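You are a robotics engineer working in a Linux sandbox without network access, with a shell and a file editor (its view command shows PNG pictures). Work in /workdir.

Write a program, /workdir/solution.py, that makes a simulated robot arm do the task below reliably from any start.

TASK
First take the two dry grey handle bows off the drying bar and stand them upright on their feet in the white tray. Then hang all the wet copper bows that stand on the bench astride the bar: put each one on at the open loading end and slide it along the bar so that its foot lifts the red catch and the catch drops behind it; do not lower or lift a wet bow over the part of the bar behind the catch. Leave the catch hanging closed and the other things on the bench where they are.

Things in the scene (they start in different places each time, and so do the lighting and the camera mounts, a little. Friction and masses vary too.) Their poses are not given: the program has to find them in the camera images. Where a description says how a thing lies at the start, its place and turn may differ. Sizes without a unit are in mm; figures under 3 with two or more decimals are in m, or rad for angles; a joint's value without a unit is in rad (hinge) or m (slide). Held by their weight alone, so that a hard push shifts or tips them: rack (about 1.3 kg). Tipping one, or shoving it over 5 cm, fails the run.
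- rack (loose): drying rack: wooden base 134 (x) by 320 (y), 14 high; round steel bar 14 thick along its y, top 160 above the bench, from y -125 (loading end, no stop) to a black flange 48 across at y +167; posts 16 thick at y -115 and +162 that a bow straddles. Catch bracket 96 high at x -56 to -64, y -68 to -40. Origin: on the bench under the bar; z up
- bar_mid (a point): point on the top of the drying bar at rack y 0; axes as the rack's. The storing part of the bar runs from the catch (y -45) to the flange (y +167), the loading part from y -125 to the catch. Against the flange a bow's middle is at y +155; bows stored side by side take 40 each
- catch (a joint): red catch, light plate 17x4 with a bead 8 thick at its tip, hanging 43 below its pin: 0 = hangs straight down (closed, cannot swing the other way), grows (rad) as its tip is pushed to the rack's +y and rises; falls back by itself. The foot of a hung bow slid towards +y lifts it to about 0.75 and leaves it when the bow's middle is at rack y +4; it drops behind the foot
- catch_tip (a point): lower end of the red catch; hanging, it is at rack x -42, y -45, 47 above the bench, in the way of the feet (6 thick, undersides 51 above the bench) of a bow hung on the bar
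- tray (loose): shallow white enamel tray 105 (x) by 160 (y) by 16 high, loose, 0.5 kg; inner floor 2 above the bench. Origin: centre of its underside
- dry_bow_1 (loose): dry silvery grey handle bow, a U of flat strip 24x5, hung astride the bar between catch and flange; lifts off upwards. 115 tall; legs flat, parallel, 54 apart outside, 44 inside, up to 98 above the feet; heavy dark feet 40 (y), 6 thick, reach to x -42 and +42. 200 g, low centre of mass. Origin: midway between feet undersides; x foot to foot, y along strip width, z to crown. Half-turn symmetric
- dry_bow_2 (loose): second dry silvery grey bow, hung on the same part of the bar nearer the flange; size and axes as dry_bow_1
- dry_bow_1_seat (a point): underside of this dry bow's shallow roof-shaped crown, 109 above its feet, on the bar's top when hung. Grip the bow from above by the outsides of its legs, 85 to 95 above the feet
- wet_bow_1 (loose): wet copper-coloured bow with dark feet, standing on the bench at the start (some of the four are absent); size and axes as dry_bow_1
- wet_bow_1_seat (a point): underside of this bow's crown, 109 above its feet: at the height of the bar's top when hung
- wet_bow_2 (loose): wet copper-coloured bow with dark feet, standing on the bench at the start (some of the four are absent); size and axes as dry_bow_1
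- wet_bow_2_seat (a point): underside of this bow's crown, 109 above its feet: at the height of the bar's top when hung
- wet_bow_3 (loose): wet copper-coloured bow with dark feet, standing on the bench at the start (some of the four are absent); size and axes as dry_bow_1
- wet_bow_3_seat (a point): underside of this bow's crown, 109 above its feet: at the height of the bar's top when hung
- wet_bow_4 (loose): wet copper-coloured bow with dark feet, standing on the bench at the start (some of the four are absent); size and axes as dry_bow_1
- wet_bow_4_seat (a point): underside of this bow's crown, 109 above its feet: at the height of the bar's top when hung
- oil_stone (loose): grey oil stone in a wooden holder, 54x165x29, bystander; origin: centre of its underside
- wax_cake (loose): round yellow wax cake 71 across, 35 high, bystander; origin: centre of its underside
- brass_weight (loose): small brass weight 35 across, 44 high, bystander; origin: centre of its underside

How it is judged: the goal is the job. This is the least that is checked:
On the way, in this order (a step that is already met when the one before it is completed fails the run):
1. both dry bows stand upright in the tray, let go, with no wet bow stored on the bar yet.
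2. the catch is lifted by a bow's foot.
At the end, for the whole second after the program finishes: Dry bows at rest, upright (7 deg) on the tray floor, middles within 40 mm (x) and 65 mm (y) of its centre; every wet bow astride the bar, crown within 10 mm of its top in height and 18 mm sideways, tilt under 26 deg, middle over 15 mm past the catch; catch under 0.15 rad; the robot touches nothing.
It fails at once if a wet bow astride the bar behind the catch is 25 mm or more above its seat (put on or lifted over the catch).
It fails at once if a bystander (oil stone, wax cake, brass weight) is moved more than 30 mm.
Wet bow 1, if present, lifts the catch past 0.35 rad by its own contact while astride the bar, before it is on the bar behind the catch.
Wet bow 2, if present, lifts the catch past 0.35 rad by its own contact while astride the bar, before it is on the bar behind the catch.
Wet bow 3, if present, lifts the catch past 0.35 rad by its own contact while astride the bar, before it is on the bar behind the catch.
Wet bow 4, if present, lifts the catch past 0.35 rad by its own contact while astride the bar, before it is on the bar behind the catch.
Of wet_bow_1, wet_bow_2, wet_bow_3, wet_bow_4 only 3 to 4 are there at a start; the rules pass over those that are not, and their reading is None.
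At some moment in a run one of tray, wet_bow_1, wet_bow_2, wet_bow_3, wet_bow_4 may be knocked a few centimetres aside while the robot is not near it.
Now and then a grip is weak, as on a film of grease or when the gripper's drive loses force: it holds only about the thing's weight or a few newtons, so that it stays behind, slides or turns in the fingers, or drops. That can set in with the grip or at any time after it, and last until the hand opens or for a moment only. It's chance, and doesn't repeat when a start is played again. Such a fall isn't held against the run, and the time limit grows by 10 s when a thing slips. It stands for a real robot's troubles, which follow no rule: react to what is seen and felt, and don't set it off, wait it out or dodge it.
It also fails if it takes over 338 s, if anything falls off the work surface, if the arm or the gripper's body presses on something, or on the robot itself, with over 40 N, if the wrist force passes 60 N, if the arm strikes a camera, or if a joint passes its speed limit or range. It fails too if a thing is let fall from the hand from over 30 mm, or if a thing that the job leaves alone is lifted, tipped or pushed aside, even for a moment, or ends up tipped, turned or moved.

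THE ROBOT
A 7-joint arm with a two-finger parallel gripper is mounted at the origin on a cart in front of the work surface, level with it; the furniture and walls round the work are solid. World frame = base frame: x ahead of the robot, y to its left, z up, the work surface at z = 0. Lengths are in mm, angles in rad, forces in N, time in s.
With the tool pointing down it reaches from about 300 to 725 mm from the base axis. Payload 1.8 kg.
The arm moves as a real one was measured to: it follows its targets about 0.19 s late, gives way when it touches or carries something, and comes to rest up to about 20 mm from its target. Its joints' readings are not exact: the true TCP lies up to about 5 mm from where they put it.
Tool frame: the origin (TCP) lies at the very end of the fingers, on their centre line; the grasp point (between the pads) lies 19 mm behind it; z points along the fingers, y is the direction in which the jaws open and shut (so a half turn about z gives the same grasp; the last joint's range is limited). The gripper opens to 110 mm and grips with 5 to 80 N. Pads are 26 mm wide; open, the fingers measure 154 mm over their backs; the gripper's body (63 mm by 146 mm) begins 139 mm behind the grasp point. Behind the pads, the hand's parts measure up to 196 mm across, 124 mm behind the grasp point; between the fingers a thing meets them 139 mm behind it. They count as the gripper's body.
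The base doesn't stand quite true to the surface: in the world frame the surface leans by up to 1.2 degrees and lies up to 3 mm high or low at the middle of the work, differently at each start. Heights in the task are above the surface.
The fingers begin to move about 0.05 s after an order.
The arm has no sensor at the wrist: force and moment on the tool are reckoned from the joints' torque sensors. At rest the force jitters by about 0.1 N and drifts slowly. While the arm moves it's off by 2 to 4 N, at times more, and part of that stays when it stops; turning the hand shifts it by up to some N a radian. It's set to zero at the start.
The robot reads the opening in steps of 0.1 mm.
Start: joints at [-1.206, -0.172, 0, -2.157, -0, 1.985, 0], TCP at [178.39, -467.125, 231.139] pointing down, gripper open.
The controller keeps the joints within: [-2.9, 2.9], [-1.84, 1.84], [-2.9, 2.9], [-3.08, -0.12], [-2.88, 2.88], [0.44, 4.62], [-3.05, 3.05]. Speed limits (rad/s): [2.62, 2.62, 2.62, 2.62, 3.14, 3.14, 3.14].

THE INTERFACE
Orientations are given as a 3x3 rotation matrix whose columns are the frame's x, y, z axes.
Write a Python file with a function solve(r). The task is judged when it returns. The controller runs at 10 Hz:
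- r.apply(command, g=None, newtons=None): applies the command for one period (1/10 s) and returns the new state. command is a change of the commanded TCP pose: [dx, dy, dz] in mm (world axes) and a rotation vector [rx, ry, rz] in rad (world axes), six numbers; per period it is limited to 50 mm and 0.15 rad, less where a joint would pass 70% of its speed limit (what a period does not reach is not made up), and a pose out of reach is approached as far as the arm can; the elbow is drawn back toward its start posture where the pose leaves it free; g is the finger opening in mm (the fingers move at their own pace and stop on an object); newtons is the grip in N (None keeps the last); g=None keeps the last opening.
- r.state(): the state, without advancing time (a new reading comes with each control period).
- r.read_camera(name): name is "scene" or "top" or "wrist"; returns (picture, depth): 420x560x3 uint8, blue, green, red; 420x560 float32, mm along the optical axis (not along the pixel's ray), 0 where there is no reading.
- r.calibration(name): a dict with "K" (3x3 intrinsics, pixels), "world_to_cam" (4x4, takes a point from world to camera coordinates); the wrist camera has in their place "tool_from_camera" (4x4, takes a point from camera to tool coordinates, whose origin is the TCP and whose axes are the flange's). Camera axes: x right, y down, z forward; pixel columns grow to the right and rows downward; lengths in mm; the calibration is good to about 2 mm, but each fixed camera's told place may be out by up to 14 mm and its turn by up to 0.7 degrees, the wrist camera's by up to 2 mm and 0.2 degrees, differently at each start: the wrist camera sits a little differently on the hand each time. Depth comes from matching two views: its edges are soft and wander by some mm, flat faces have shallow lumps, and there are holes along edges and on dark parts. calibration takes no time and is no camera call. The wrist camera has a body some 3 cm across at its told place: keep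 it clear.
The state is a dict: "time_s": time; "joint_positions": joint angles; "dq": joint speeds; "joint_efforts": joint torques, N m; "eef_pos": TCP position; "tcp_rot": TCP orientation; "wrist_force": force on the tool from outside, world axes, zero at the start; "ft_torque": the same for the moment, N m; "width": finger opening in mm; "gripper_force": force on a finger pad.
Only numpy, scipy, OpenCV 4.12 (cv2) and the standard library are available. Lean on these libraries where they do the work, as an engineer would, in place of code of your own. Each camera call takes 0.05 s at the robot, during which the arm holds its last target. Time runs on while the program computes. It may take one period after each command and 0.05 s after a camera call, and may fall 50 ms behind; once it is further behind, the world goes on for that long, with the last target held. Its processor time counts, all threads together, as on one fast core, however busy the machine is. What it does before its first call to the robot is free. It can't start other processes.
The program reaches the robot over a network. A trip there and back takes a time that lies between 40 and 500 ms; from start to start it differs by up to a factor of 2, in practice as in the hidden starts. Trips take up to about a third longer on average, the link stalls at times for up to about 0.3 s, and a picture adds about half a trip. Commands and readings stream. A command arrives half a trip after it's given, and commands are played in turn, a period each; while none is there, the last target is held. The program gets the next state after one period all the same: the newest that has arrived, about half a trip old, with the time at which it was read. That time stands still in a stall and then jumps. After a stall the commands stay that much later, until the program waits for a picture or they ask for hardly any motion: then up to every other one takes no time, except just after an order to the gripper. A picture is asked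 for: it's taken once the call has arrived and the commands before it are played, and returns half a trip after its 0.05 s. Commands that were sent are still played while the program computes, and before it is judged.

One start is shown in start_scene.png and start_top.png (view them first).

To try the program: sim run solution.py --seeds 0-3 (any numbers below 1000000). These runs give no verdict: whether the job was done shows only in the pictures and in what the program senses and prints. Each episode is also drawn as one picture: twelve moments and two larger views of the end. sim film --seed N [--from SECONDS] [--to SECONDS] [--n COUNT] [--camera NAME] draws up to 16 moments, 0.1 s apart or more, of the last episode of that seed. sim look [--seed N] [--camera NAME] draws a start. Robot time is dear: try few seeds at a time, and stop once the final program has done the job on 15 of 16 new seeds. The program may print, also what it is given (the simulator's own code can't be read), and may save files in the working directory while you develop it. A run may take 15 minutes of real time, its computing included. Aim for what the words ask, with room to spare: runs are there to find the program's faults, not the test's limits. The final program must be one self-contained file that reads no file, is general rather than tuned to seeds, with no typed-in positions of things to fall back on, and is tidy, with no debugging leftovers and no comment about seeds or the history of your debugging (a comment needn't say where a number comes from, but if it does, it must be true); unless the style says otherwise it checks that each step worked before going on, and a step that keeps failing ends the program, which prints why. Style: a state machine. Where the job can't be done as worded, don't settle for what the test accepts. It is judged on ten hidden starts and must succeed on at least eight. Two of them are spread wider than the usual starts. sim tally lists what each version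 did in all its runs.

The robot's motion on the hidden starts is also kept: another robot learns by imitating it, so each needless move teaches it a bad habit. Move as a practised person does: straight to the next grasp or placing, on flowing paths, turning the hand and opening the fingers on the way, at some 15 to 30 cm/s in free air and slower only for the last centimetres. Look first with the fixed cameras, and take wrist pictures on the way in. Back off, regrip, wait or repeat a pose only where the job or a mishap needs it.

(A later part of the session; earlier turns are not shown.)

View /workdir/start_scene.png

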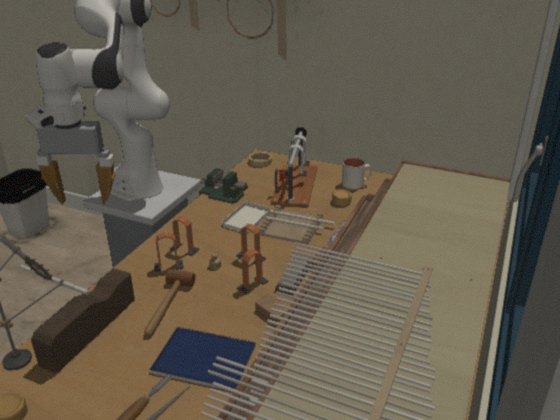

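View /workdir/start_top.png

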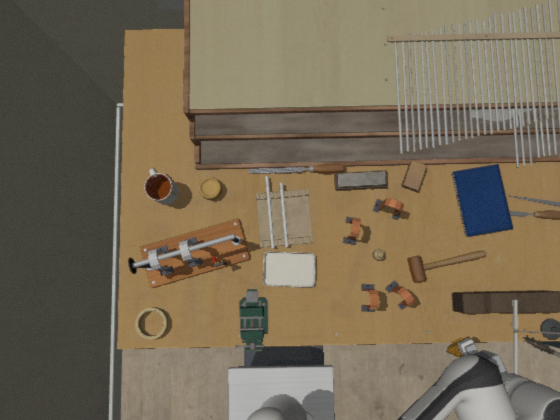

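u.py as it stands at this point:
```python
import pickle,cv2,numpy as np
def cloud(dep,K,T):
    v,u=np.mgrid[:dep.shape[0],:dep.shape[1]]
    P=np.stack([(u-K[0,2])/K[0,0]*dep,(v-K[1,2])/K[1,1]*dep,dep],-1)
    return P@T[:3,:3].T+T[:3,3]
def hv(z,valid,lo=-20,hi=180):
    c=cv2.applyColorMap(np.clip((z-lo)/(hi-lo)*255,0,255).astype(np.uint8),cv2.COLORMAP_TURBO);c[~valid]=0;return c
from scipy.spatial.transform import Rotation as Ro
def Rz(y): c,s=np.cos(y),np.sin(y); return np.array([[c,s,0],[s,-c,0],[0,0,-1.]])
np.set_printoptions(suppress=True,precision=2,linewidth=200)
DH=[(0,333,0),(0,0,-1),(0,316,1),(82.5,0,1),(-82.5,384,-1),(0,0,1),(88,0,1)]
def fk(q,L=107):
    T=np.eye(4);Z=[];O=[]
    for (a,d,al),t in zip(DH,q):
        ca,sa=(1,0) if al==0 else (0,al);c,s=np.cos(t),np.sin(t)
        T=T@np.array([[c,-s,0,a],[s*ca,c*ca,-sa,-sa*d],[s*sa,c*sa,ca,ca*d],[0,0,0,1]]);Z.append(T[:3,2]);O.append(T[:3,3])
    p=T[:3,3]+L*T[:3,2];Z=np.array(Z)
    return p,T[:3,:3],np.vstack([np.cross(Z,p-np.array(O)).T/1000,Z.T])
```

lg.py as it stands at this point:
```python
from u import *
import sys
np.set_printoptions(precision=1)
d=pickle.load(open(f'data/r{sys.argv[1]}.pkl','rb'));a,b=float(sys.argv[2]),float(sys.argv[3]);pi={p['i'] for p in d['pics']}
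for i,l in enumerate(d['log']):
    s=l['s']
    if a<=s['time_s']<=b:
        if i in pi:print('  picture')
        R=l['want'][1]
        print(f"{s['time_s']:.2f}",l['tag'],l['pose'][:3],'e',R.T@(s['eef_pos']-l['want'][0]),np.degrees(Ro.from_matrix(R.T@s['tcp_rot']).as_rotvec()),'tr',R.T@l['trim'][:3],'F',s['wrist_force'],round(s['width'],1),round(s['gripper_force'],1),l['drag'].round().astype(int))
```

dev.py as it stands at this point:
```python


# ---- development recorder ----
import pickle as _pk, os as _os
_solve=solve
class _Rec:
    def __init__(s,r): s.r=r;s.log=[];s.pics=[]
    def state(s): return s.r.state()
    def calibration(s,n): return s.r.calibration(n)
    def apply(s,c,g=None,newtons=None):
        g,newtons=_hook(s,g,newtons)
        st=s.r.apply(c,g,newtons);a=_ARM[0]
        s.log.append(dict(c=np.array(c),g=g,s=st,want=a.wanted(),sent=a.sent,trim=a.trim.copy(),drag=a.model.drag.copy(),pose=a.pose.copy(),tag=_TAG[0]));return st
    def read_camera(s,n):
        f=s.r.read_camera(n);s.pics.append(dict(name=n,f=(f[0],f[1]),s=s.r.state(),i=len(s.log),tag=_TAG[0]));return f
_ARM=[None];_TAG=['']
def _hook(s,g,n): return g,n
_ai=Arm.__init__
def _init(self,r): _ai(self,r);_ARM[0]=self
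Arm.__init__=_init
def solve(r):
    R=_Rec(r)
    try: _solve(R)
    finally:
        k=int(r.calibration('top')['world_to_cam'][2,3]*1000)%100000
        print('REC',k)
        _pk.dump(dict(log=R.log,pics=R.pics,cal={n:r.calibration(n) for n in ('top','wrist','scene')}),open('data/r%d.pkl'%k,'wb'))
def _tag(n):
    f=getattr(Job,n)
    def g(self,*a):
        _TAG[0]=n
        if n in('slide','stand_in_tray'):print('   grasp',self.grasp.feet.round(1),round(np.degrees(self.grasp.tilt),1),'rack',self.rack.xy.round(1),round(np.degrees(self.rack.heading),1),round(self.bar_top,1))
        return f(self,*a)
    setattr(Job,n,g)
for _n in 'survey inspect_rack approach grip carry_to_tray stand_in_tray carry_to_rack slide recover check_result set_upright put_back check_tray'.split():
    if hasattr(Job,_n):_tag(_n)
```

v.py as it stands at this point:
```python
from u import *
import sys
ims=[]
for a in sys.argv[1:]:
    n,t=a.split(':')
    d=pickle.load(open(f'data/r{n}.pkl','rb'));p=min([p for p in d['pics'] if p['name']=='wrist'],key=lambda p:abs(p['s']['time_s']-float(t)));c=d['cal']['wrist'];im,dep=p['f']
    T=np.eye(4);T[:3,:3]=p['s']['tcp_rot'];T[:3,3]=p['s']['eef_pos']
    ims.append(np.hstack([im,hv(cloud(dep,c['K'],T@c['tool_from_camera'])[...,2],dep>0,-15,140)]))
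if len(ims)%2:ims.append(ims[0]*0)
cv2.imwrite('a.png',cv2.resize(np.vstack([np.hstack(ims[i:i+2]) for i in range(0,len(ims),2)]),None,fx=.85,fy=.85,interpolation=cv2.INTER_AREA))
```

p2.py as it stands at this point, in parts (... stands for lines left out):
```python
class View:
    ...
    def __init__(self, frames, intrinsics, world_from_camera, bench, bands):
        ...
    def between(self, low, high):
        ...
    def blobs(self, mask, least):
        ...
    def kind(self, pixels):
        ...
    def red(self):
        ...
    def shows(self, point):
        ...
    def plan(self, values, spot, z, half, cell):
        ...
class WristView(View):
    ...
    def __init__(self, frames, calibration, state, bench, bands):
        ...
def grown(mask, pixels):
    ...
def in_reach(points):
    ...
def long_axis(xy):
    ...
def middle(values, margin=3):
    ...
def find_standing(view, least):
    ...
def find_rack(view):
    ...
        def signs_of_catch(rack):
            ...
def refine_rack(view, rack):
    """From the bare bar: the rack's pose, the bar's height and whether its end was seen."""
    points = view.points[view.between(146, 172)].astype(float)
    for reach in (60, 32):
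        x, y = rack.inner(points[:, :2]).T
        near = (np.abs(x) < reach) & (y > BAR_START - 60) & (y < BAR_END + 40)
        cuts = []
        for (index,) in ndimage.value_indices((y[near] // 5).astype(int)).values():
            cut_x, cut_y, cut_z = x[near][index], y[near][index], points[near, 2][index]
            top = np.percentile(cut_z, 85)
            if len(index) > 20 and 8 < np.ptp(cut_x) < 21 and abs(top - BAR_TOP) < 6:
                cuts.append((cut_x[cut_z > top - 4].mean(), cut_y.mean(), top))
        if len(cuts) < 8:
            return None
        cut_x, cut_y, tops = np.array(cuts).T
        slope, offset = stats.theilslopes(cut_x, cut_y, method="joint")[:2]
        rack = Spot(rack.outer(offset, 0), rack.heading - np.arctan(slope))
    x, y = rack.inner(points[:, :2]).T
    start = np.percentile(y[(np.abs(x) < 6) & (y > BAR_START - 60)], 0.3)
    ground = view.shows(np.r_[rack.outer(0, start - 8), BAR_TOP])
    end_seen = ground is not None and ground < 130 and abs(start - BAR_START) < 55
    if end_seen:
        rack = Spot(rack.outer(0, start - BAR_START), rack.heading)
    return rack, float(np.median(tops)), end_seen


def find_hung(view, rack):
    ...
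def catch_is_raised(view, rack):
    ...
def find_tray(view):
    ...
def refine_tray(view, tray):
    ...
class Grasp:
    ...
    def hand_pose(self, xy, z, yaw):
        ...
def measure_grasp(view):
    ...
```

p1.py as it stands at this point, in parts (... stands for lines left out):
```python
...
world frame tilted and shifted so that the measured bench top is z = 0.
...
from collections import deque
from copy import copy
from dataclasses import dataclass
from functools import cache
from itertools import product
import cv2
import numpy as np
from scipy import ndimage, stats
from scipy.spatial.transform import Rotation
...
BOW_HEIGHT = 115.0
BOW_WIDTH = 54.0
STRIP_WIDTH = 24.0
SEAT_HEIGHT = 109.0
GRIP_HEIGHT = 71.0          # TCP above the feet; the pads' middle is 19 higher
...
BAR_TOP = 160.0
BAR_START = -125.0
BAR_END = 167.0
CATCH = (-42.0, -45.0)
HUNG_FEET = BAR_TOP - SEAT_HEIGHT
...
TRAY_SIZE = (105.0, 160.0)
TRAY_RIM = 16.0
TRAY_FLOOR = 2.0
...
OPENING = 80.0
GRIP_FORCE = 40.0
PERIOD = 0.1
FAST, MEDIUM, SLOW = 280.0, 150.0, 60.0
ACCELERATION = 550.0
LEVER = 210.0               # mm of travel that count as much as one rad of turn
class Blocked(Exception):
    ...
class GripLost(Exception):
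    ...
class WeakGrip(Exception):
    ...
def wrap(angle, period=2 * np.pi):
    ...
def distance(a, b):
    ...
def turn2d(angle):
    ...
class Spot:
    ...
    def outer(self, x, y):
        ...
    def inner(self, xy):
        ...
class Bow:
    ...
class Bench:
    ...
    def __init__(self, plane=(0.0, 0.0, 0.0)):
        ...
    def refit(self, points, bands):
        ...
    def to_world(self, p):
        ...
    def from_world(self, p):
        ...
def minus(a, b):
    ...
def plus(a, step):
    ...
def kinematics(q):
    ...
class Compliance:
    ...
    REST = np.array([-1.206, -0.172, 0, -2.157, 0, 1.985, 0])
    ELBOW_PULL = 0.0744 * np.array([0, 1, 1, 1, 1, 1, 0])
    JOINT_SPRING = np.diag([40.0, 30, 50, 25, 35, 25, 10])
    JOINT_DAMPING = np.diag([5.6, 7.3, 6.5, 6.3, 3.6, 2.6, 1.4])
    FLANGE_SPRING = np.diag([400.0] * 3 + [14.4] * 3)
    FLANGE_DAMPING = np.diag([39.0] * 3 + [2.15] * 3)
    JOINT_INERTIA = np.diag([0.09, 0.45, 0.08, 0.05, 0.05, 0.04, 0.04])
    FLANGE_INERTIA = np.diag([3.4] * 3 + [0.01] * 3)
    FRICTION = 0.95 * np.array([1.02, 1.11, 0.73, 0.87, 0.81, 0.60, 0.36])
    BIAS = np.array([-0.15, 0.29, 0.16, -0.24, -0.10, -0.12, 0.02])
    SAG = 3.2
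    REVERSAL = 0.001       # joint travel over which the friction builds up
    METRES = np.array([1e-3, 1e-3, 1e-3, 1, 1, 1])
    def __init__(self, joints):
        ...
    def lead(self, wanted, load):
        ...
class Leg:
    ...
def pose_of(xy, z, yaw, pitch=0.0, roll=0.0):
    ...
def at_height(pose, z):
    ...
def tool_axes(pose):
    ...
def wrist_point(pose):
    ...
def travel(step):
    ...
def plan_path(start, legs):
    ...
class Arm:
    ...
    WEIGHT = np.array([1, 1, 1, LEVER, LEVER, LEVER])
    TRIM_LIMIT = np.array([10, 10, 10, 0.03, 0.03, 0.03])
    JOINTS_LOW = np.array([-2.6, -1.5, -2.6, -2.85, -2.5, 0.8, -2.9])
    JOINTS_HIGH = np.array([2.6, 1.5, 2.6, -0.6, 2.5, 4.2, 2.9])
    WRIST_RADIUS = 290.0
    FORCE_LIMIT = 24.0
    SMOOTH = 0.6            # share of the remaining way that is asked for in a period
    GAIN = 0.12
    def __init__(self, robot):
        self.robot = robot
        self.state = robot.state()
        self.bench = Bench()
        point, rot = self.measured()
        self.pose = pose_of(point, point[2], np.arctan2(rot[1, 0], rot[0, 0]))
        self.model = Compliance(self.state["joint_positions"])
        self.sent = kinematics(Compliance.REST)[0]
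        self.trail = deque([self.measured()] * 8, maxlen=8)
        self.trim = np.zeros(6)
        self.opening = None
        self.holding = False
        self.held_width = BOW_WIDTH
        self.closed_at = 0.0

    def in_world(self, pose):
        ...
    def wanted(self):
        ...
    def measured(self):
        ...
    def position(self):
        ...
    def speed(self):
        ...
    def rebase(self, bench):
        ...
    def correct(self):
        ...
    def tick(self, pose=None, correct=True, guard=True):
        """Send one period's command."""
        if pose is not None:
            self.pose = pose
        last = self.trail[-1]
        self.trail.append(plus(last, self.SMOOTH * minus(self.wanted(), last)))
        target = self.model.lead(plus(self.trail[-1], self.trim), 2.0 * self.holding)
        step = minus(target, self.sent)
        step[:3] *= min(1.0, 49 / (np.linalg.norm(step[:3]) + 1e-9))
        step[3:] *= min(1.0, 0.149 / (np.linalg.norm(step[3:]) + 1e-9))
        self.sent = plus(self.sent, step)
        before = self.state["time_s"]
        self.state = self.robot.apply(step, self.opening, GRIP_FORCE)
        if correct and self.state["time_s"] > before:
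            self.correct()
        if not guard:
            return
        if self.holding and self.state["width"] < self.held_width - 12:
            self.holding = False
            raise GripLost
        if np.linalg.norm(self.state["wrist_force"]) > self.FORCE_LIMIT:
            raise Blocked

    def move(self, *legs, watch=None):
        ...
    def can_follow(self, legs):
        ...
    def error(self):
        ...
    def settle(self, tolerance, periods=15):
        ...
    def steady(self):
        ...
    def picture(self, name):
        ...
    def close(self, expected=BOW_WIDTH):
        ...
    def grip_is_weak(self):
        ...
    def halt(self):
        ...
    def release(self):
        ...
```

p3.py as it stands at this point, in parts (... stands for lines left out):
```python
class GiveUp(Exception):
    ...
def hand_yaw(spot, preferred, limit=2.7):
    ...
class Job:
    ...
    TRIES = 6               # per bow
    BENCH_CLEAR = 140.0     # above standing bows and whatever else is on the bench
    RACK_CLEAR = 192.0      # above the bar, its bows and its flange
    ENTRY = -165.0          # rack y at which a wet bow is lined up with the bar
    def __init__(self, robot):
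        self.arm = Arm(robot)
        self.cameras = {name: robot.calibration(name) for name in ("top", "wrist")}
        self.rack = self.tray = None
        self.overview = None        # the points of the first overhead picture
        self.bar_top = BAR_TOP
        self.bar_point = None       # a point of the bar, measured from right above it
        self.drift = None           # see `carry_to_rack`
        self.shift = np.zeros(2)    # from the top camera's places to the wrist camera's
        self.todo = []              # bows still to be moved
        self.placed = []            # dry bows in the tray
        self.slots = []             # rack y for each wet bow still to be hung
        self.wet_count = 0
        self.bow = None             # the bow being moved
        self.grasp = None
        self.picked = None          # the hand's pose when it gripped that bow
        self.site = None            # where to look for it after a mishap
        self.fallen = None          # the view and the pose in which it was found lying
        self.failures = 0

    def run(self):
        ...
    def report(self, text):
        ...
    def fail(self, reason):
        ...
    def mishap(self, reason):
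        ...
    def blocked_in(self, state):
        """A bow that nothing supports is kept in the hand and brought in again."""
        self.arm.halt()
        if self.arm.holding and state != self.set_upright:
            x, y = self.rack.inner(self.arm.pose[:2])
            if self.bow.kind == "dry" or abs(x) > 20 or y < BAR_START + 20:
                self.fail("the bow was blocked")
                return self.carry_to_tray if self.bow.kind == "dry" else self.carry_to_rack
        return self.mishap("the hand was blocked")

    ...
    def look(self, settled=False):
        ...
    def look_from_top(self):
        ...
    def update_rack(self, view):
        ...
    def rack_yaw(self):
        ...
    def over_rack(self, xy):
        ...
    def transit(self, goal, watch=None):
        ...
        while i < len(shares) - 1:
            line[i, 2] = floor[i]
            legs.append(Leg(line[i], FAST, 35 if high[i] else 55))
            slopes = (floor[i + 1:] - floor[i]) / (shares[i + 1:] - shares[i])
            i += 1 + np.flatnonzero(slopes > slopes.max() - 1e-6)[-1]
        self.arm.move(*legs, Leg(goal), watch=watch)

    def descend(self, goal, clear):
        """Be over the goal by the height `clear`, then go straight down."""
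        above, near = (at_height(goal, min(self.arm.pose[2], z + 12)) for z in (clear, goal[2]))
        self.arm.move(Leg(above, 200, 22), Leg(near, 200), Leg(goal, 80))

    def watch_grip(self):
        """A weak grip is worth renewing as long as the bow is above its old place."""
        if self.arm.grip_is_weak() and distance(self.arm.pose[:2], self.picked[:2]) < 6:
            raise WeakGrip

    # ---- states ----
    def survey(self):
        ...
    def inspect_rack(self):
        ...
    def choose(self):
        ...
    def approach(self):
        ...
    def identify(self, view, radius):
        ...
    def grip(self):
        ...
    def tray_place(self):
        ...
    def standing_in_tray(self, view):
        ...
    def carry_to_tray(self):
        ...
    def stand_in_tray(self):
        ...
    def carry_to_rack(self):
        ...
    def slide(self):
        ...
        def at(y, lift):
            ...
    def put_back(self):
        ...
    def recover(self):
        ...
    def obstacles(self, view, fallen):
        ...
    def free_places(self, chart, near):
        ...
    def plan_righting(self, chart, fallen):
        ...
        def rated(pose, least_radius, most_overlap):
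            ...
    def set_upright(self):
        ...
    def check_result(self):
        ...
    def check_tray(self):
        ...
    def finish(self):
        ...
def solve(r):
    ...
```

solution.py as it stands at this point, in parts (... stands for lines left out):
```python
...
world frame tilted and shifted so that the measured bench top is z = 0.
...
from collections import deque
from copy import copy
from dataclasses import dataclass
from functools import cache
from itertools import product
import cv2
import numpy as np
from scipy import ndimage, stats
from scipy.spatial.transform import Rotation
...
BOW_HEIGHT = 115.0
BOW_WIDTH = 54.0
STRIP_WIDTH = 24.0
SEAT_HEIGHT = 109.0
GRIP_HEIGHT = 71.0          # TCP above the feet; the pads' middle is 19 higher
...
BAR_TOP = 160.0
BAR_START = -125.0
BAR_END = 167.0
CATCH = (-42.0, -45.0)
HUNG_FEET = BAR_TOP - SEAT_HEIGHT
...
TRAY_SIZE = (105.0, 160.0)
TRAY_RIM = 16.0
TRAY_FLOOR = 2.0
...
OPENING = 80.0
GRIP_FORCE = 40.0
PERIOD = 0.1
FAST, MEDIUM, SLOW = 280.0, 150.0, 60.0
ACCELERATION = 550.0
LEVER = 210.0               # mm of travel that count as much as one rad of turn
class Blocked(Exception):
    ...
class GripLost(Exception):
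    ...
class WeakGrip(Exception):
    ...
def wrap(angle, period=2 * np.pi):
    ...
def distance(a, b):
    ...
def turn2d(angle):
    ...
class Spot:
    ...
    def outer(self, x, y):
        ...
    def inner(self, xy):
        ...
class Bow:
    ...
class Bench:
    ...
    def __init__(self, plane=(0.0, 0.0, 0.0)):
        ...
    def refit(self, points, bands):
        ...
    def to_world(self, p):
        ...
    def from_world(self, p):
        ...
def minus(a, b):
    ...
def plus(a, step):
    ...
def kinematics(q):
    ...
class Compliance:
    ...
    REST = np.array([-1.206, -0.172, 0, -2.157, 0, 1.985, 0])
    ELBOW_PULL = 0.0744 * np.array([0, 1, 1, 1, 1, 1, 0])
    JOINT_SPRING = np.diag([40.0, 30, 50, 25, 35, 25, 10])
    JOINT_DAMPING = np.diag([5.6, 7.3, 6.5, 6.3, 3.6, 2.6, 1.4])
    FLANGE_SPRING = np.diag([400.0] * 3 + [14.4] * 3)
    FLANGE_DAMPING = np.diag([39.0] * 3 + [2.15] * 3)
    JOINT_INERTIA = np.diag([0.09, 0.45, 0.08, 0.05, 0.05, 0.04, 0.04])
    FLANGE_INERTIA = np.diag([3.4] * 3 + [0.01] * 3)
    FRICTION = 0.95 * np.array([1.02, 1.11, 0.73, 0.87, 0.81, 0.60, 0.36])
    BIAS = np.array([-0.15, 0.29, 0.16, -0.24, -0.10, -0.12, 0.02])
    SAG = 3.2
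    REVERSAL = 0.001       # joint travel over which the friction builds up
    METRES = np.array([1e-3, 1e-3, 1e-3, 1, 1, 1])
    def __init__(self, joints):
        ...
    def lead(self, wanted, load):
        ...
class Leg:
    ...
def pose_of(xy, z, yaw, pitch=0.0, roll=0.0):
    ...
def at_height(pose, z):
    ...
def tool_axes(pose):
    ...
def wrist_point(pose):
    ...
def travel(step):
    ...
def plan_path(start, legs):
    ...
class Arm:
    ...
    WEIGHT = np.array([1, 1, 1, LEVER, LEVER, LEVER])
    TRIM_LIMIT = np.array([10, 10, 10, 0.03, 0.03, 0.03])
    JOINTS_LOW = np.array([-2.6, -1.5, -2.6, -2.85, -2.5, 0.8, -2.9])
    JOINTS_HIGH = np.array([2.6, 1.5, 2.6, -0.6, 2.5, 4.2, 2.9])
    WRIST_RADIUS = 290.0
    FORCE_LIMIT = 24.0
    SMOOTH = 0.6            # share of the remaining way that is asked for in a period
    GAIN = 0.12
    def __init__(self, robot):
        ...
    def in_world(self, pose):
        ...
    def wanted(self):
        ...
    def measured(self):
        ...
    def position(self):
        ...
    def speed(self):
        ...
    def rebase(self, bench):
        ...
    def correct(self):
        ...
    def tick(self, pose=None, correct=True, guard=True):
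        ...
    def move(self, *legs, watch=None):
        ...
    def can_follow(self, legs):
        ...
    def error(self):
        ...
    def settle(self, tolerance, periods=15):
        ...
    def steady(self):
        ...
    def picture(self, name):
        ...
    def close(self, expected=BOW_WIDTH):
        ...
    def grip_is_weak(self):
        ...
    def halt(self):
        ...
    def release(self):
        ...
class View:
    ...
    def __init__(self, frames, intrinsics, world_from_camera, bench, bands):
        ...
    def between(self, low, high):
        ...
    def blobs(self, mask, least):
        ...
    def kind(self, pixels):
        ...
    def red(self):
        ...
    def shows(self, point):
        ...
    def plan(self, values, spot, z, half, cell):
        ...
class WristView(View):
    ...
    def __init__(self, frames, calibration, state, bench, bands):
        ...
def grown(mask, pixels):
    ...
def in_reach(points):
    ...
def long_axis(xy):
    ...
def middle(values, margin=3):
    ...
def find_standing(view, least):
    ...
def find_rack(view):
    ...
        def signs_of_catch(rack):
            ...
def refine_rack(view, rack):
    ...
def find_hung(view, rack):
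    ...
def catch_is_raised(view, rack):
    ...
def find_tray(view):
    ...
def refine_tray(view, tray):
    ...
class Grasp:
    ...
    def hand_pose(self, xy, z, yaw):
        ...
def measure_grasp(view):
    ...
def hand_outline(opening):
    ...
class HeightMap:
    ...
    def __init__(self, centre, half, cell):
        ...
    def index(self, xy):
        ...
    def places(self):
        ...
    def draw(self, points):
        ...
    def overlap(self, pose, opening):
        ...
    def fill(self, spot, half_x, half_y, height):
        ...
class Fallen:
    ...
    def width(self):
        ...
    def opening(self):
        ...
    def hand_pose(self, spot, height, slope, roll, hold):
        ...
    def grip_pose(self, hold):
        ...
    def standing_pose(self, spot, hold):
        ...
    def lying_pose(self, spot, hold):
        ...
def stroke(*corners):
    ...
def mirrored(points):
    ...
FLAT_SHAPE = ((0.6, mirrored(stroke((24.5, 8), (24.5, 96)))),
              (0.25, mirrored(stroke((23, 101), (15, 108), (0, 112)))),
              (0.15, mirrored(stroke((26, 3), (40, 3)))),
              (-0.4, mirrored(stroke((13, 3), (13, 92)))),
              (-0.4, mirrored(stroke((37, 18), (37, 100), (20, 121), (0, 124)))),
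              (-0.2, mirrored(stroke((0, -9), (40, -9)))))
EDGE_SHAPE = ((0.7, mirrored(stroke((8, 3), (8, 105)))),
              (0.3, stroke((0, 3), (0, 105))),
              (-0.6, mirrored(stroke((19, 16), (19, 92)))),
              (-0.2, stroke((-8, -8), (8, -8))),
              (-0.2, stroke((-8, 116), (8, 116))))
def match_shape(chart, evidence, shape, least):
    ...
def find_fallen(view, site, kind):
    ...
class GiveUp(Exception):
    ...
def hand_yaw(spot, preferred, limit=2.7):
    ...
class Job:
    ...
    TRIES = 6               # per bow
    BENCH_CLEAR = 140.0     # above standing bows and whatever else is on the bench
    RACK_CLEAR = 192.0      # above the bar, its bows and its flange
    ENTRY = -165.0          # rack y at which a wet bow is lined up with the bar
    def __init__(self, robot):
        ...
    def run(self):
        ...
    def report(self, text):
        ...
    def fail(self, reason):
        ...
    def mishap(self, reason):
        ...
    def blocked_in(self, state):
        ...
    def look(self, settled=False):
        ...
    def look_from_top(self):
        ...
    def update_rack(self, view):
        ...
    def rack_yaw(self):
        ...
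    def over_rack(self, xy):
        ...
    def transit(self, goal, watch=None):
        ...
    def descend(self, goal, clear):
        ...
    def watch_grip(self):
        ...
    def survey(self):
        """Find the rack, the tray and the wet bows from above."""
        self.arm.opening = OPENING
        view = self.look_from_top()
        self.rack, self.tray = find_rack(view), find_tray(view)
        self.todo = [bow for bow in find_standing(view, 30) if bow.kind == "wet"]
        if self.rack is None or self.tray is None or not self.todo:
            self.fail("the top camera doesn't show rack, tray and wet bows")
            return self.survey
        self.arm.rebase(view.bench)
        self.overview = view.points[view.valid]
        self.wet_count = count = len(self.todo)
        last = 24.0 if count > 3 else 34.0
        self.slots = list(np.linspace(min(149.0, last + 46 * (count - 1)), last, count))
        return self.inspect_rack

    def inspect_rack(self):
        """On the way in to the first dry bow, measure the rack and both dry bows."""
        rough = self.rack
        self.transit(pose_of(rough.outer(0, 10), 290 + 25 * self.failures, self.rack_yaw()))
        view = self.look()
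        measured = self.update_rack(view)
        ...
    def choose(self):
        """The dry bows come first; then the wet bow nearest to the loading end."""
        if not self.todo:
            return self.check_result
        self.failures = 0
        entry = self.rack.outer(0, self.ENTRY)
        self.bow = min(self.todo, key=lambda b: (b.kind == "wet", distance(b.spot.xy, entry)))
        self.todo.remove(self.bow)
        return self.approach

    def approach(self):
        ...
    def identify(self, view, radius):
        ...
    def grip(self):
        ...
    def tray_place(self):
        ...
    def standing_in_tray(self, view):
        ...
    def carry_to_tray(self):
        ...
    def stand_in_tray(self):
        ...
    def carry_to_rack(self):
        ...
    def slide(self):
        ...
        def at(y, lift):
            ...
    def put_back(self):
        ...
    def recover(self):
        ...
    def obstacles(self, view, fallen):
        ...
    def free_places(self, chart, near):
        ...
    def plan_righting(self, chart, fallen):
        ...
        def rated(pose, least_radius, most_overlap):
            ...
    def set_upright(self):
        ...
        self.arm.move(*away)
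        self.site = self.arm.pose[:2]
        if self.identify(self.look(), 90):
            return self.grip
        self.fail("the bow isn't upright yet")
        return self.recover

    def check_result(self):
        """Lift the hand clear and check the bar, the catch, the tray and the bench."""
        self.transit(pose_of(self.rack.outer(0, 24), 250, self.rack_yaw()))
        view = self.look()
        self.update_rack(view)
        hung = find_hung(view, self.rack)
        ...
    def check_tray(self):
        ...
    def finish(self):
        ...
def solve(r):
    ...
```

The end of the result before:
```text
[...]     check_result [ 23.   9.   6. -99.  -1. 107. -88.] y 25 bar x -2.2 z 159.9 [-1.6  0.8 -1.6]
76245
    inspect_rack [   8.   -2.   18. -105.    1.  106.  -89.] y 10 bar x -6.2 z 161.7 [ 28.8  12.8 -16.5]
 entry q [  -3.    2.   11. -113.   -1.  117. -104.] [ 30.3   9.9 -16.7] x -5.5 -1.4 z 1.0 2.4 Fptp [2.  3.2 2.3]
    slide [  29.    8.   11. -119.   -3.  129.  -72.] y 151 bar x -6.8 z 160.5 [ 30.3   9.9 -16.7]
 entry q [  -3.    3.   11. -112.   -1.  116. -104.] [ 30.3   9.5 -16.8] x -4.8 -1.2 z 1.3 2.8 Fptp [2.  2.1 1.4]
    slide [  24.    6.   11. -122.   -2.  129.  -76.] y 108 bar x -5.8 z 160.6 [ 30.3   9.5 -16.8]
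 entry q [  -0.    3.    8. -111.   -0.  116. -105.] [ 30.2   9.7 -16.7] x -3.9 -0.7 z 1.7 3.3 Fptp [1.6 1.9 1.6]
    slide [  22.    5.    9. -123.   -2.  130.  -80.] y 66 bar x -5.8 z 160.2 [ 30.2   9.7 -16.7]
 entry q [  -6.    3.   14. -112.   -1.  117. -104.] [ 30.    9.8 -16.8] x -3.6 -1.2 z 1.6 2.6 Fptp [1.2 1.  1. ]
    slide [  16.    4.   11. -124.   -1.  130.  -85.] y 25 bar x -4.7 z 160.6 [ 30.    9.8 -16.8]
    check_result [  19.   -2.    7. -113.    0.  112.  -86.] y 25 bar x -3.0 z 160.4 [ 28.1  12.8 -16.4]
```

```bash
cd /workdir; python3 - <<'E'
s=open('dev.py').read()
s=s.replace("if n in('slide','stand_in_tray'):print('   grasp'","if n in('slide','stand_in_tray') and (abs(self.grasp.tilt)>.04 or np.abs(self.grasp.feet-(-1.5,0,71)).max()>3.5):print('   grasp'")
open('dev.py','w').write(s)
E
cat > h2.py <<'E'
_H=dict(done=set(),t=0)
_J=[None];_ji=Job.__init__
def _jinit(self,r):_ji(self,r);_J[0]=self
Job.__init__=_jinit
def _hook(s,g,n):
    j=_J[0]
    if j is None or j.picked is None: return g,n
    key=len(j.placed)*10+len(j.slots)
    if _H['t']>0:_H['t']-=1;return _H['g'],n
    if j.arm.holding and key not in _H['done']:
        k=j.wet_count-len(j.slots);odd=int(j.wet_count==4)
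        if _TAG[0]=='slide': go=j.rack.inner(j.arm.pose[:2])[1]>([-20,-85,60,-120] if odd else [-50,5,-140])[k];t=3
        elif _TAG[0]=='stand_in_tray': go=j.arm.pose[2]<(110 if j.placed else 170);t=1
        else: go=False
        if go:_H['done'].add(key);_H['t']=t;_H['g']=64.;print('   DROP',j.bow.kind,j.arm.pose[2].round(),j.rack.inner(j.arm.pose[:2]).round());return 64.,n
    return g,n
E
sh mk h2.py; sim run t.py --seeds 20-22 | grep -v -E "drawn|printed"
```

```text
seed 20: ran (126.73 s, 2.25 s of it while the program computed)
  peaks (forces smoothed over 0.04 s; joint_speed as a share of its limit): {'wrist_N': 26.22, 'joint_speed': 0.49}
       DROP dry 169.0 [-204. -234.]
      11.6 s  the bow slipped from the fingers
      13.9 s  the dry bow has fallen over
      34.7 s  a dry bow stands in the tray
       DROP dry 109.0 [-211. -287.]
      44.7 s  the bow slipped from the fingers
      53.8 s  a dry bow stands in the tray
       DROP wet 124.0 [ -2. -46.]
      63.8 s  the bow slipped from the fingers
      71.1 s  a wet bow hangs behind the catch
       DROP wet 123.0 [-3. 13.]
      83.6 s  the bow slipped from the fingers
      90.3 s  a wet bow hangs behind the catch
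       DROP wet 177.0 [  -1. -140.]
     101.4 s  the bow slipped from the fingers
     103.9 s  the wet bow has fallen over
     123.0 s  a wet bow hangs behind the catch
     125.2 s  done: 2 dry bows stand in the tray, 3 wet bows hang behind the catch
    REC 1796
seed 21: ran (52.26 s, 2.62 s of it while the program computed)
  peaks (forces smoothed over 0.04 s; joint_speed as a share of its limit): {'wrist_N': 30.29, 'joint_speed': 0.47}
       DROP dry 167.0 [-194. -328.]
      11.7 s  the bow slipped from the fingers
      14.0 s  the dry bow has fallen over
      32.1 s  a dry bow stands in the tray
       DROP dry 105.0 [-187. -398.]
      42.6 s  the bow slipped from the fingers
      50.4 s  giving up: the dry bow isn't found in a pose in which it can be gripped
    REC 13254
seed 22: ran (141.85 s, 1.32 s of it while the program computed)
  peaks (forces smoothed over 0.04 s; joint_speed as a share of its limit): {'wrist_N': 7.28, 'joint_speed': 0.45}
       DROP dry 168.0 [-231. -238.]
      11.8 s  the bow slipped from the fingers
      14.2 s  the dry bow has fallen over
      33.8 s  a dry bow stands in the tray
       DROP dry 109.0 [-249. -293.]
      44.0 s  the bow slipped from the fingers
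      53.6 s  a dry bow stands in the tray
       DROP wet 124.0 [ -2. -18.]
      63.2 s  the bow slipped from the fingers
      71.0 s  a wet bow hangs behind the catch
       DROP wet 124.0 [ -1. -77.]
      82.8 s  the bow slipped from the fingers
      90.6 s  a wet bow hangs behind the catch
       DROP wet 123.0 [-4. 65.]
     105.9 s  the wet bow isn't at its place on the bar
     112.2 s  a wet bow hangs behind the catch
       DROP wet 140.0 [  -1. -112.]
     124.7 s  the bow slipped from the fingers
     132.2 s  a wet bow hangs behind the catch
     134.1 s  the catch hasn't dropped behind the last bow
     138.0 s  a wet bow hangs behind the catch
     140.2 s  done: 2 dry bows stand in the tray, 4 wet bows hang behind the catch
    REC 6639
3 run
```

```bash
cd /workdir; python3 v.py 13254:44.8 13254:11 6639:134.1 6639:140; python3 - <<'E'
from u import *
from solution import *
for n in (1796,13254):
    d=pickle.load(open(f'data/r{n}.pkl','rb'));print([(round(l['s']['time_s'],1),l['tag'],l['s']['wrist_force'].round(),l['s']['width']) for l in d['log'] if np.linalg.norm(l['s']['wrist_force'])>16])
d=pickle.load(open(f'data/r6639.pkl','rb'));c=d['cal']['top'];v=View(d['pics'][0]['f'],c['K'],np.linalg.inv(c['world_to_cam']),Bench(),(22,14,9,6,4,4));rack=find_rack(v);b=v.bench
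for p in d['pics']:
    if p['name']=='wrist' and p['tag'] in('inspect_rack','check_result'):
        v=WristView(p['f'],d['cal']['wrist'],p['s'],b,(7,4,3,2.5));rack=refine_rack(v,rack)[0];m=v.red()&v.between(40,100);q=rack.inner(v.points[m][:,:2]);q=q[(abs(q-CATCH)<(8,45)).all(1)]
        print([rack.inner(x.spot.xy)[1].round() for x in find_hung(v,rack)],len(q),np.percentile(q[:,1],(10,50,75,90)))
E
```

View /workdir/a.png

```text
[(44.7, 'stand_in_tray', array([-6., -5., 23.]), 36.322), (44.8, 'recover', array([-7., -4., 22.]), 31.622999999999998), (44.9, 'recover', array([-8., -4., 24.]), 31.622999999999998), (45.0, 'recover', array([-8., -4., 24.]), 31.622999999999998), (101.4, 'recover', array([ -2., -13.,  17.]), 11.937999999999999)]
[(42.5, 'stand_in_tray', array([-3., -0., 22.]), 44.196), (42.7, 'recover', array([-15.,  -0.,  46.]), 33.654999999999994), (42.8, 'recover', array([-6.,  1., 22.]), 25.908), (42.9, 'recover', array([-5.,  0., 19.]), 25.781), (43.0, 'recover', array([ 2.,  1., 16.]), 42.799), (43.1, 'recover', array([ 4.,  0., 19.]), 68.961), (43.2, 'recover', array([ 3., -1., 19.]), 77.978), (43.3, 'recover', array([ 3., -0., 19.]), 79.756)]
[np.float64(49.0), np.float64(117.0)] 184 [-47.24 -43.13 -42.34 -41.76]
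Traceback (most recent call last):
  File "<stdin>", line 9, in <module>
IndexError: index -1 is out of bounds for axis 0 with size 0
```

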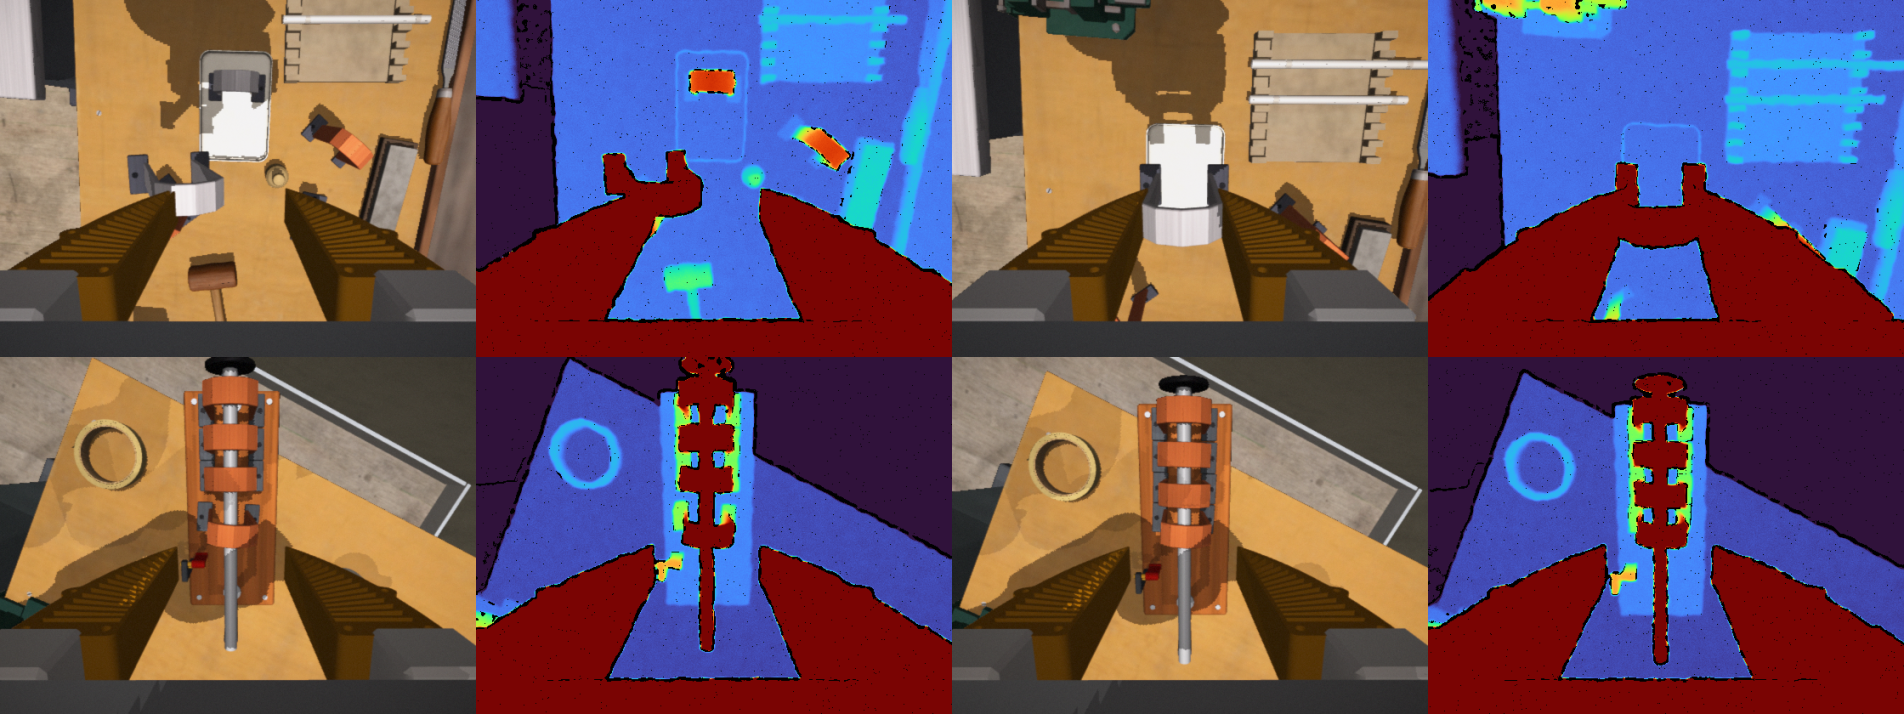

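```bash
cd /workdir; python3 - <<'E'
def rep(s,a,b):
    assert s.count(a)==1,a
    return s.replace(a,b)
s=open('p2.py').read()
s=rep(s,"    end_seen = ground is not None and ground < 130 and abs(start - BAR_START) < 55\n","""    covered = ((np.abs(x) > 11) & (np.abs(x) < 19) & (y > start) & (y < start + 15)).sum() > 25
    end_seen = ground is not None and ground < 130 and not covered and abs(start - BAR_START) < 55
""")
open('p2.py','w').write(s)
s=open('p1.py').read()
s=rep(s,"            self.holding = False\n            raise GripLost","            self.holding = False\n            self.pose = at_height(self.pose, max(self.pose[2], self.position()[2]))\n            raise GripLost")
open('p1.py','w').write(s)
s=open('p3.py').read()
s=rep(s,'''    def descend(self, goal, clear):
        """Be over the goal by the height `clear`, then go straight down."""
        above, near = (at_height(goal, min(self.arm.pose[2], z + 12)) for z in (clear, goal[2]))
        self.arm.move(Leg(above, 200, 22), Leg(near, 200), Leg(goal, 80))
''','''    def descend(self, goal, clear):
        """Be over the goal by the height `clear`, then go straight down, slowing at the end."""
        above, near = (at_height(goal, min(self.arm.pose[2], z))
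                       for z in (clear + 12, goal[2] + (40 if self.arm.holding else 12)))
        self.arm.move(Leg(above, 200, 22), Leg(near, 200), Leg(goal, 90))
''')
open('p3.py','w').write(s)
E
sh mk; python3 - <<'E'
from u import *
from solution import *
import glob
np.set_printoptions(precision=0)
for n in glob.glob('data/r*'):
  d=pickle.load(open(n,'rb'));c=d['cal']['top']
  if d['pics'][0]['name']!='top':continue
  v=View(d['pics'][0]['f'],c['K'],np.linalg.inv(c['world_to_cam']),Bench(),(22,14,9,6,4,4));rack=find_rack(v);b=v.bench;es=[]
  for p in d['pics']:
    if p['name']=='wrist' and p['tag'] in('inspect_rack','check_result','carry_to_rack'):
        v=WristView(p['f'],d['cal']['wrist'],p['s'],b,(7,4,3,2.5));rack,_,e=refine_rack(v,rack);es.append(int(e))
        if p['tag']!='check_result':continue
        m=v.between(50,100);q=rack.inner(v.points[m][:,:2]);k=(abs(q-CATCH)<(6,12)).all(1);H=v.hsv[m][k].astype(int);H[:,0]=(H[:,0]+90)%180-90
        kk=v.red()[m]&(abs(q-CATCH)<(8,45)).all(1)
        print(n,es,k.sum(),np.percentile(H,(10,50,90),axis=0).T.ravel(),kk.sum(),np.percentile(q[kk,1],(10,50,90)) if kk.any() else None,[int(rack.inner(x.spot.xy)[1]) for x in find_hung(v,rack)])
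E
```

```text
data/r97807.pkl [1, 1, 1, 1, 1] 198 [  0.   1.   2. 230. 236. 243.  79. 112. 192.] 233 [-52. -44. -42.] [32, 77, 122]
data/r97807.pkl [1, 1, 1, 1, 1, 1, 1] 192 [  0.   1.   2. 228. 236. 241.  79. 116. 195.] 253 [-50. -44. -41.] [14, 49, 90, 129]
data/r67125.pkl [1, 1, 1, 1, 1, 1] 203 [  1.   1.   3. 224. 235. 240.  64. 104. 216.] 240 [-48. -43. -41.] [24, 64, 105, 146]
data/r84093.pkl [1, 1, 1, 1, 1] 214 [  1.   1.   4. 218. 229. 235.  60.  82. 118.] 224 [-48. -43. -41.] [33, 79, 124]
data/r78618.pkl [1, 1, 1, 1, 0] 214 [  1.   1.   4. 220. 234. 240.  49.  96. 213.] 232 [-45. -40. -38.] [34, 79, 110]
data/r6639.pkl [1, 1, 1, 1, 1, 1] 183 [  0.   1.   2. 230. 237. 242.  59.  81. 137.] 226 [-49. -44. -42.] [6, 63, 103, 144]
data/r6639.pkl [1, 1, 1, 1, 1, 1, 1] 192 [  0.   1.   2. 229. 234. 241.  59.  89. 140.] 241 [-48. -44. -42.] [23, 64, 104, 145]
data/r76245.pkl [1, 1, 1, 1, 1, 1] 202 [  1.   1.   2. 225. 233. 239.  59.  78. 199.] 245 [-48. -44. -41.] [23, 63, 105, 147]
data/r77909.pkl [1, 1, 1, 1, 1] 184 [  1.   1.   2. 230. 238. 244.  74. 100. 206.] 227 [-48. -44. -42.] [30, 75, 121]
data/r63598.pkl [1, 1, 1, 1, 1] 181 [  1.   1.   2. 222. 231. 235.  60.  88. 167.] 221 [-48. -44. -42.] [31, 78, 122]
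data/r77186.pkl [1, 1, 1, 1, 1, 1] 193 [  0.   1.   4. 217. 229. 235.  69.  90. 210.] 217 [-48. -44. -42.] [21, 63, 105, 146]
data/r89831.pkl [0, 1, 1, 1, 1, 1] 193 [  1.   2.   3. 214. 224. 237.  73. 102. 181.] 229 [-47. -43. -42.] [22, 62, 103, 140]
data/r79367.pkl [1, 1, 1, 1, 1] 197 [  0.   0.   1. 220. 225. 230.  70.  73.  76.] 235 [-47. -42. -39.] [33, 79, 126]
data/r1796.pkl [1, 1, 1, 1, 1, 1] 211 [  2.   3.   4. 198. 205. 224.  80.  91. 177.] 239 [-49. -45. -43.] [32, 80, 124]
data/r92615.pkl [1, 1, 1, 1, 1, 1] 202 [  1.   1.   4. 216. 222. 225.  84.  90. 100.] 223 [-49. -45. -44.] [20, 62, 103, 145]
data/r4159.pkl [1, 1, 1, 1, 1] 209 [  0.   1.   2. 221. 233. 237.  72. 114. 213.] 237 [-49. -44. -41.] [33, 77, 122]
data/r96084.pkl [1, 1, 1, 1, 1] 181 [  1.   1.   1. 228. 233. 238.  87.  99. 155.] 237 [-49. -43. -40.] [33, 78, 123]
data/r87546.pkl [1, 1, 1, 1, 1, 0] 207 [  1.   1.   3. 220. 234. 241.  50. 115. 216.] 223 [-46. -42. -40.] [24, 66, 107, 149]
data/r1888.pkl [1, 1, 1, 1, 1] 175 [  1.   1.   2. 234. 241. 243. 109. 143. 209.] 220 [-48. -44. -42.] [31, 84, 121]
```

```bash
cd /workdir; cat > rk.py <<'E'
from u import *
from solution import *
import sys
np.set_printoptions(precision=1)
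for n in sys.argv[1:]:
  d=pickle.load(open(f'data/r{n}.pkl','rb'));c=d['cal']['top']
  v=View(d['pics'][0]['f'],c['K'],np.linalg.inv(c['world_to_cam']),Bench(),(22,14,9,6,4,4));rack=find_rack(v);b=v.bench;r0=None
  for p in d['pics']:
    if p['name']=='wrist' and p['tag'] in('inspect_rack','check_result','carry_to_rack','recover'):
        v=WristView(p['f'],d['cal']['wrist'],p['s'],b,(7,4,3,2.5));r=refine_rack(v,rack)
        if r:rack=r[0];r0=r0 or rack;print(n,round(p['s']['time_s'],1),p['tag'],r0.inner(rack.xy),round(np.degrees(rack.heading-r0.heading),1),r[2])
E
python3 rk.py 6639 1796 78618;  python3 v.py 78618:63 87546:183.5 ; python3 lg.py 6639 62.5 63.8 | cut -c1-150;python3 lg.py 6639 124 125.3 | cut -c1-150
```

View /workdir/a.png

```text
6639 4.7 inspect_rack [0. 0.] 0.0 True
6639 61.0 carry_to_rack [ 1.7 -2.1] -0.0 True
6639 65.8 recover [ 2.9 41.7] -0.4 True
6639 81.0 carry_to_rack [ 3.5 41.9] -0.3 True
6639 85.3 recover [ 6.  82.4] -0.5 True
6639 101.4 carry_to_rack [ 6.1 83.1] -0.8 True
6639 108.2 recover [ 3.6 82.9] -0.9 True
6639 123.1 carry_to_rack [ 6. 82.] -1.0 True
6639 127.4 recover [ 8.8 82. ] -0.8 False
6639 134.1 check_result [  7.2 133.6] -0.9 True
6639 139.7 check_result [  6.6 133.2] -1.0 True
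1796 4.8 inspect_rack [0. 0.] 0.0 True
1796 61.8 carry_to_rack [ 2.6 -0.5] -0.3 True
1796 66.2 recover [ 3.5 46.5] -0.5 True
1796 81.2 carry_to_rack [ 4.7 45.7] -0.6 True
1796 86.1 recover [ 3.1 54.7] -0.7 True
1796 100.2 carry_to_rack [ 5.6 52.7] -0.8 True
1796 103.9 recover [11.1 84.5] -0.2 True
1796 119.8 carry_to_rack [10.1 85. ] 0.2 True
1796 124.7 check_result [ 7.2 87.2] 0.2 True
78618 4.3 inspect_rack [0. 0.] 0.0 True
78618 32.1 carry_to_rack [ 2.3 -2.2] -0.2 True
78618 45.0 carry_to_rack [ 2.4 -1. ] -0.1 True
78618 58.4 carry_to_rack [ 2.5 -2.6] -0.2 True
78618 63.1 check_result [ 0.1 -2.6] -0.1 False
62.52 slide [547.3 258.  124.1] e [-76.4   0.8  -0.5] [ 0.1 -0.   0. ] tr [ 0.2  0.1 -0.1] F [ 0.5 -0.1 -2.3] 51.9 40.0 [ 1 -1  1 -1  1  1  1]
62.62 slide [540.6 271.  124.1] e [-77.8   1.5   0.8] [0.1 0.  0. ] tr [ 0.2  0.1 -0.3] F [ 0.3  0.4 -2. ] 51.9 40.0 [ 1 -1  1 -1  1  1  1]
62.75 slide [533.9 284.  124.1] e [-73.    1.6   0.6] [ 0.1 -0.1 -0. ] tr [ 0.2  0.1 -0.4] F [-0.   0.9 -0.3] 56.5 0.0 [ 1 -1  1 -1  1  1  1]
62.85 slide [527.2 297.1 124.1] e [-73.    2.5  -1.6] [-0.1 -0.1 -0. ] tr [ 0.2  0.1 -0.5] F [0.4 0.1 0.3] 63.1 0.0 [ 1 -1  1 -1  1  1  1]
62.92 slide [520.5 310.1 124.1] e [-76.6   3.1  -3.5] [-0.2 -0.1 -0. ] tr [ 0.2  0.  -0.5] F [1.3 0.1 0.5] 63.8 0.0 [1 1 1 1 1 1 1]
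62.99 slide [513.9 323.2 124.1] e [-81.6   3.5  -5. ] [-0.3 -0.1 -0. ] tr [ 0.2 -0.  -0.3] F [1.2 0.8 0.5] 64.0 0.0 [1 1 1 1 0 0 1]
63.09 slide [507.2 336.2 124.1] e [-81.3   3.5  -6.1] [-0.4 -0.1 -0. ] tr [ 0.2 -0.2 -0.1] F [1.7 0.4 0.5] 64.0 0.0 [1 1 1 1 0 0 1]
63.24 slide [500.5 349.3 124.1] e [-73.6   3.1  -6.2] [-0.3 -0.1 -0. ] tr [ 0.2 -0.3  0.2] F [ 1.  -0.2  0.6] 28.4 0.0 [ 1  1  1  1 -1 -1  1]
63.35 recover [500.5 349.3 124.1] e [-60.7   1.9  -5.6] [-0.2 -0.1  0.1] tr [ 0.2 -0.3  0.4] F [ 4.4 -3.1 -1.7] 10.7 40.0 [ 1  1  0  1 -1 -1  1]
63.45 recover [500.5 349.3 124.1] e [-50.4   1.6  -5.5] [-0.2 -0.1  0.2] tr [ 0.2 -0.3  0.4] F [ 3.3 -3.9  1.1] 10.7 40.0 [ 1  1 -1  1 -1 -1  1]
63.51 recover [500.5 349.3 124.1] e [-43.6   1.6  -5.4] [-0.3 -0.1  0.3] tr [ 0.2 -0.3  0.4] F [ 2.3 -3.2  0.7] 10.7 40.0 [ 1  1 -1  1  0 -1  1]
63.60 recover [500.5 349.3 126.8] e [-32.3   1.8  -2.6] [-0.3 -0.3  0.3] tr [ 0.2 -0.3  0.4] F [ 2.6 -3.5  0.8] 10.7 40.0 [ 1 -1 -1  1  1 -1  1]
63.74 recover [500.5 349.3 134.8] e [-12.    1.4   6.4] [-0.3 -0.4  0. ] tr [ 0.2 -0.4  0.7] F [0.4 1.3 0.7] 46.1 0.0 [ 1 -1 -1  1  1 -1 -1]
124.20 slide [538.  286.6 123.4] e [-66.1   0.2 -33.4] [-0.  -0.2 -0. ] tr [-0.1 -0.2  0. ] F [1.8 0.5 1.1] 62.1 0.0 [ 1  1 -1 -1 -1  1  1]
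124.28 slide [531.5 299.9 123.4] e [-74.3   1.2 -26.3] [-0.1 -0.1  0. ] tr [-0.1 -0.2  0. ] F [ 1.9 -0.7  1.3] 63.6 0.0 [ 1  1 -1  0 -1  1  1]
124.38 slide [524.9 313.3 123.4] e [-79.2   1.8 -17.5] [-0.2 -0.1  0. ] tr [-0.1 -0.2  0.1] F [1.2 0.6 0.1] 64.0 0.0 [ 1  1 -1  1 -1  1  1]
124.47 slide [518.3 326.6 123.4] e [-85.3   2.  -11.8] [-0.2  0.   0. ] tr [-0.2 -0.2  0.1] F [0.9 0.3 1. ] 64.0 0.0 [ 1  1 -1  1 -1  0  1]
124.53 slide [512.1 339.4 123.4] e [-93.5   2.3  -9.3] [-0.2  0.   0. ] tr [-0.2 -0.2  0.2] F [1.  0.5 0.4] 64.0 0.0 [ 1  1 -1  1 -1 -1  1]
124.71 slide [507.9 347.8 123.4] e [-79.3   2.6  -6. ] [-0.3  0.   0.1] tr [-0.3 -0.3  0.3] F [ 1.5 -5.5  6.1] 15.5 5.3 [ 1  1 -1  1 -1 -1  1]
124.81 recover [507.9 347.8 123.4] e [-73.6   2.3  -5.7] [-0.3 -0.9 -0. ] tr [-0.3 -0.3  0.5] F [ 5.3 -5.5  3.7] 8.4 40.0 [ 1  1 -1  1  0 -1  1]
124.91 recover [507.9 347.8 123.4] e [-66.3   2.4  -5.7] [-0.4 -1.2  0.1] tr [-0.3 -0.3  0.5] F [ 5.8 -6.7  1.3] 8.4 40.0 [ 1  1 -1  1  1 -1  1]
124.97 recover [507.9 347.8 123.4] e [-59.8   2.5  -5.6] [-0.4 -1.4  0.1] tr [-0.3 -0.3  0.5] F [ 5.5 -7.1  1.3] 8.4 40.0 [ 1  1 -1  1  1 -1  1]
124.97 recover [507.9 347.8 125.8] e [-59.8   2.5  -3.1] [-0.4 -1.4  0.1] tr [-0.3 -0.3  0.5] F [ 5.5 -7.1  1.3] 8.4 40.0 [ 1 -1 -1  1  1 -1  0]
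125.22 recover [507.9 347.8 132.9] e [-26.9   2.5   4.4] [-0.4 -1.4  0.1] tr [-0.3 -0.3  0.5] F [ 1.4 -0.1  0.8] 22.6 0.0 [ 1 -1 -1  1  1 -1 -1]
```

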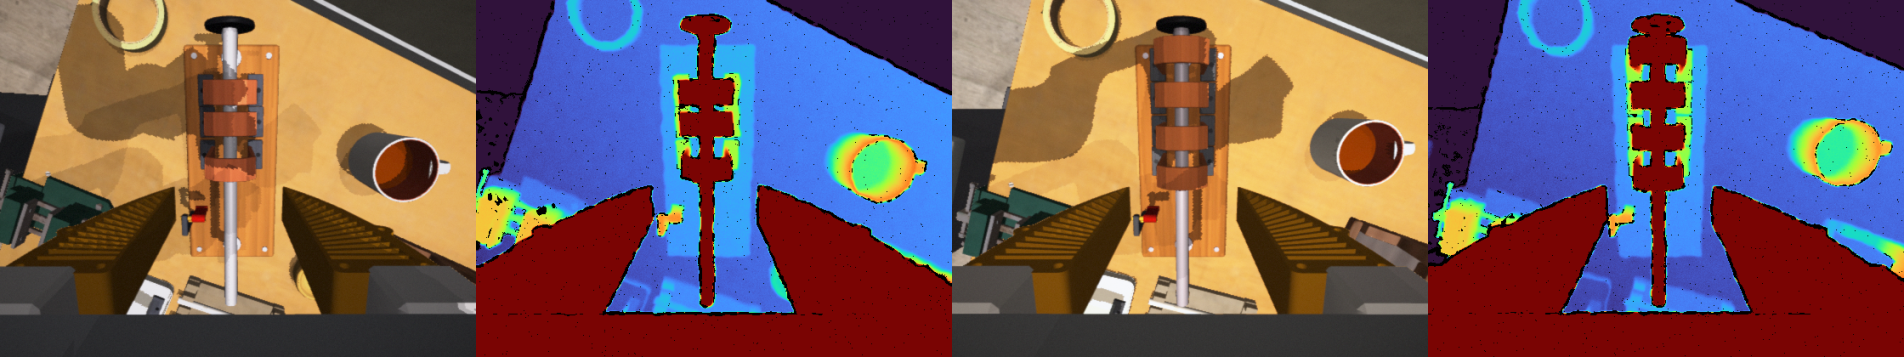

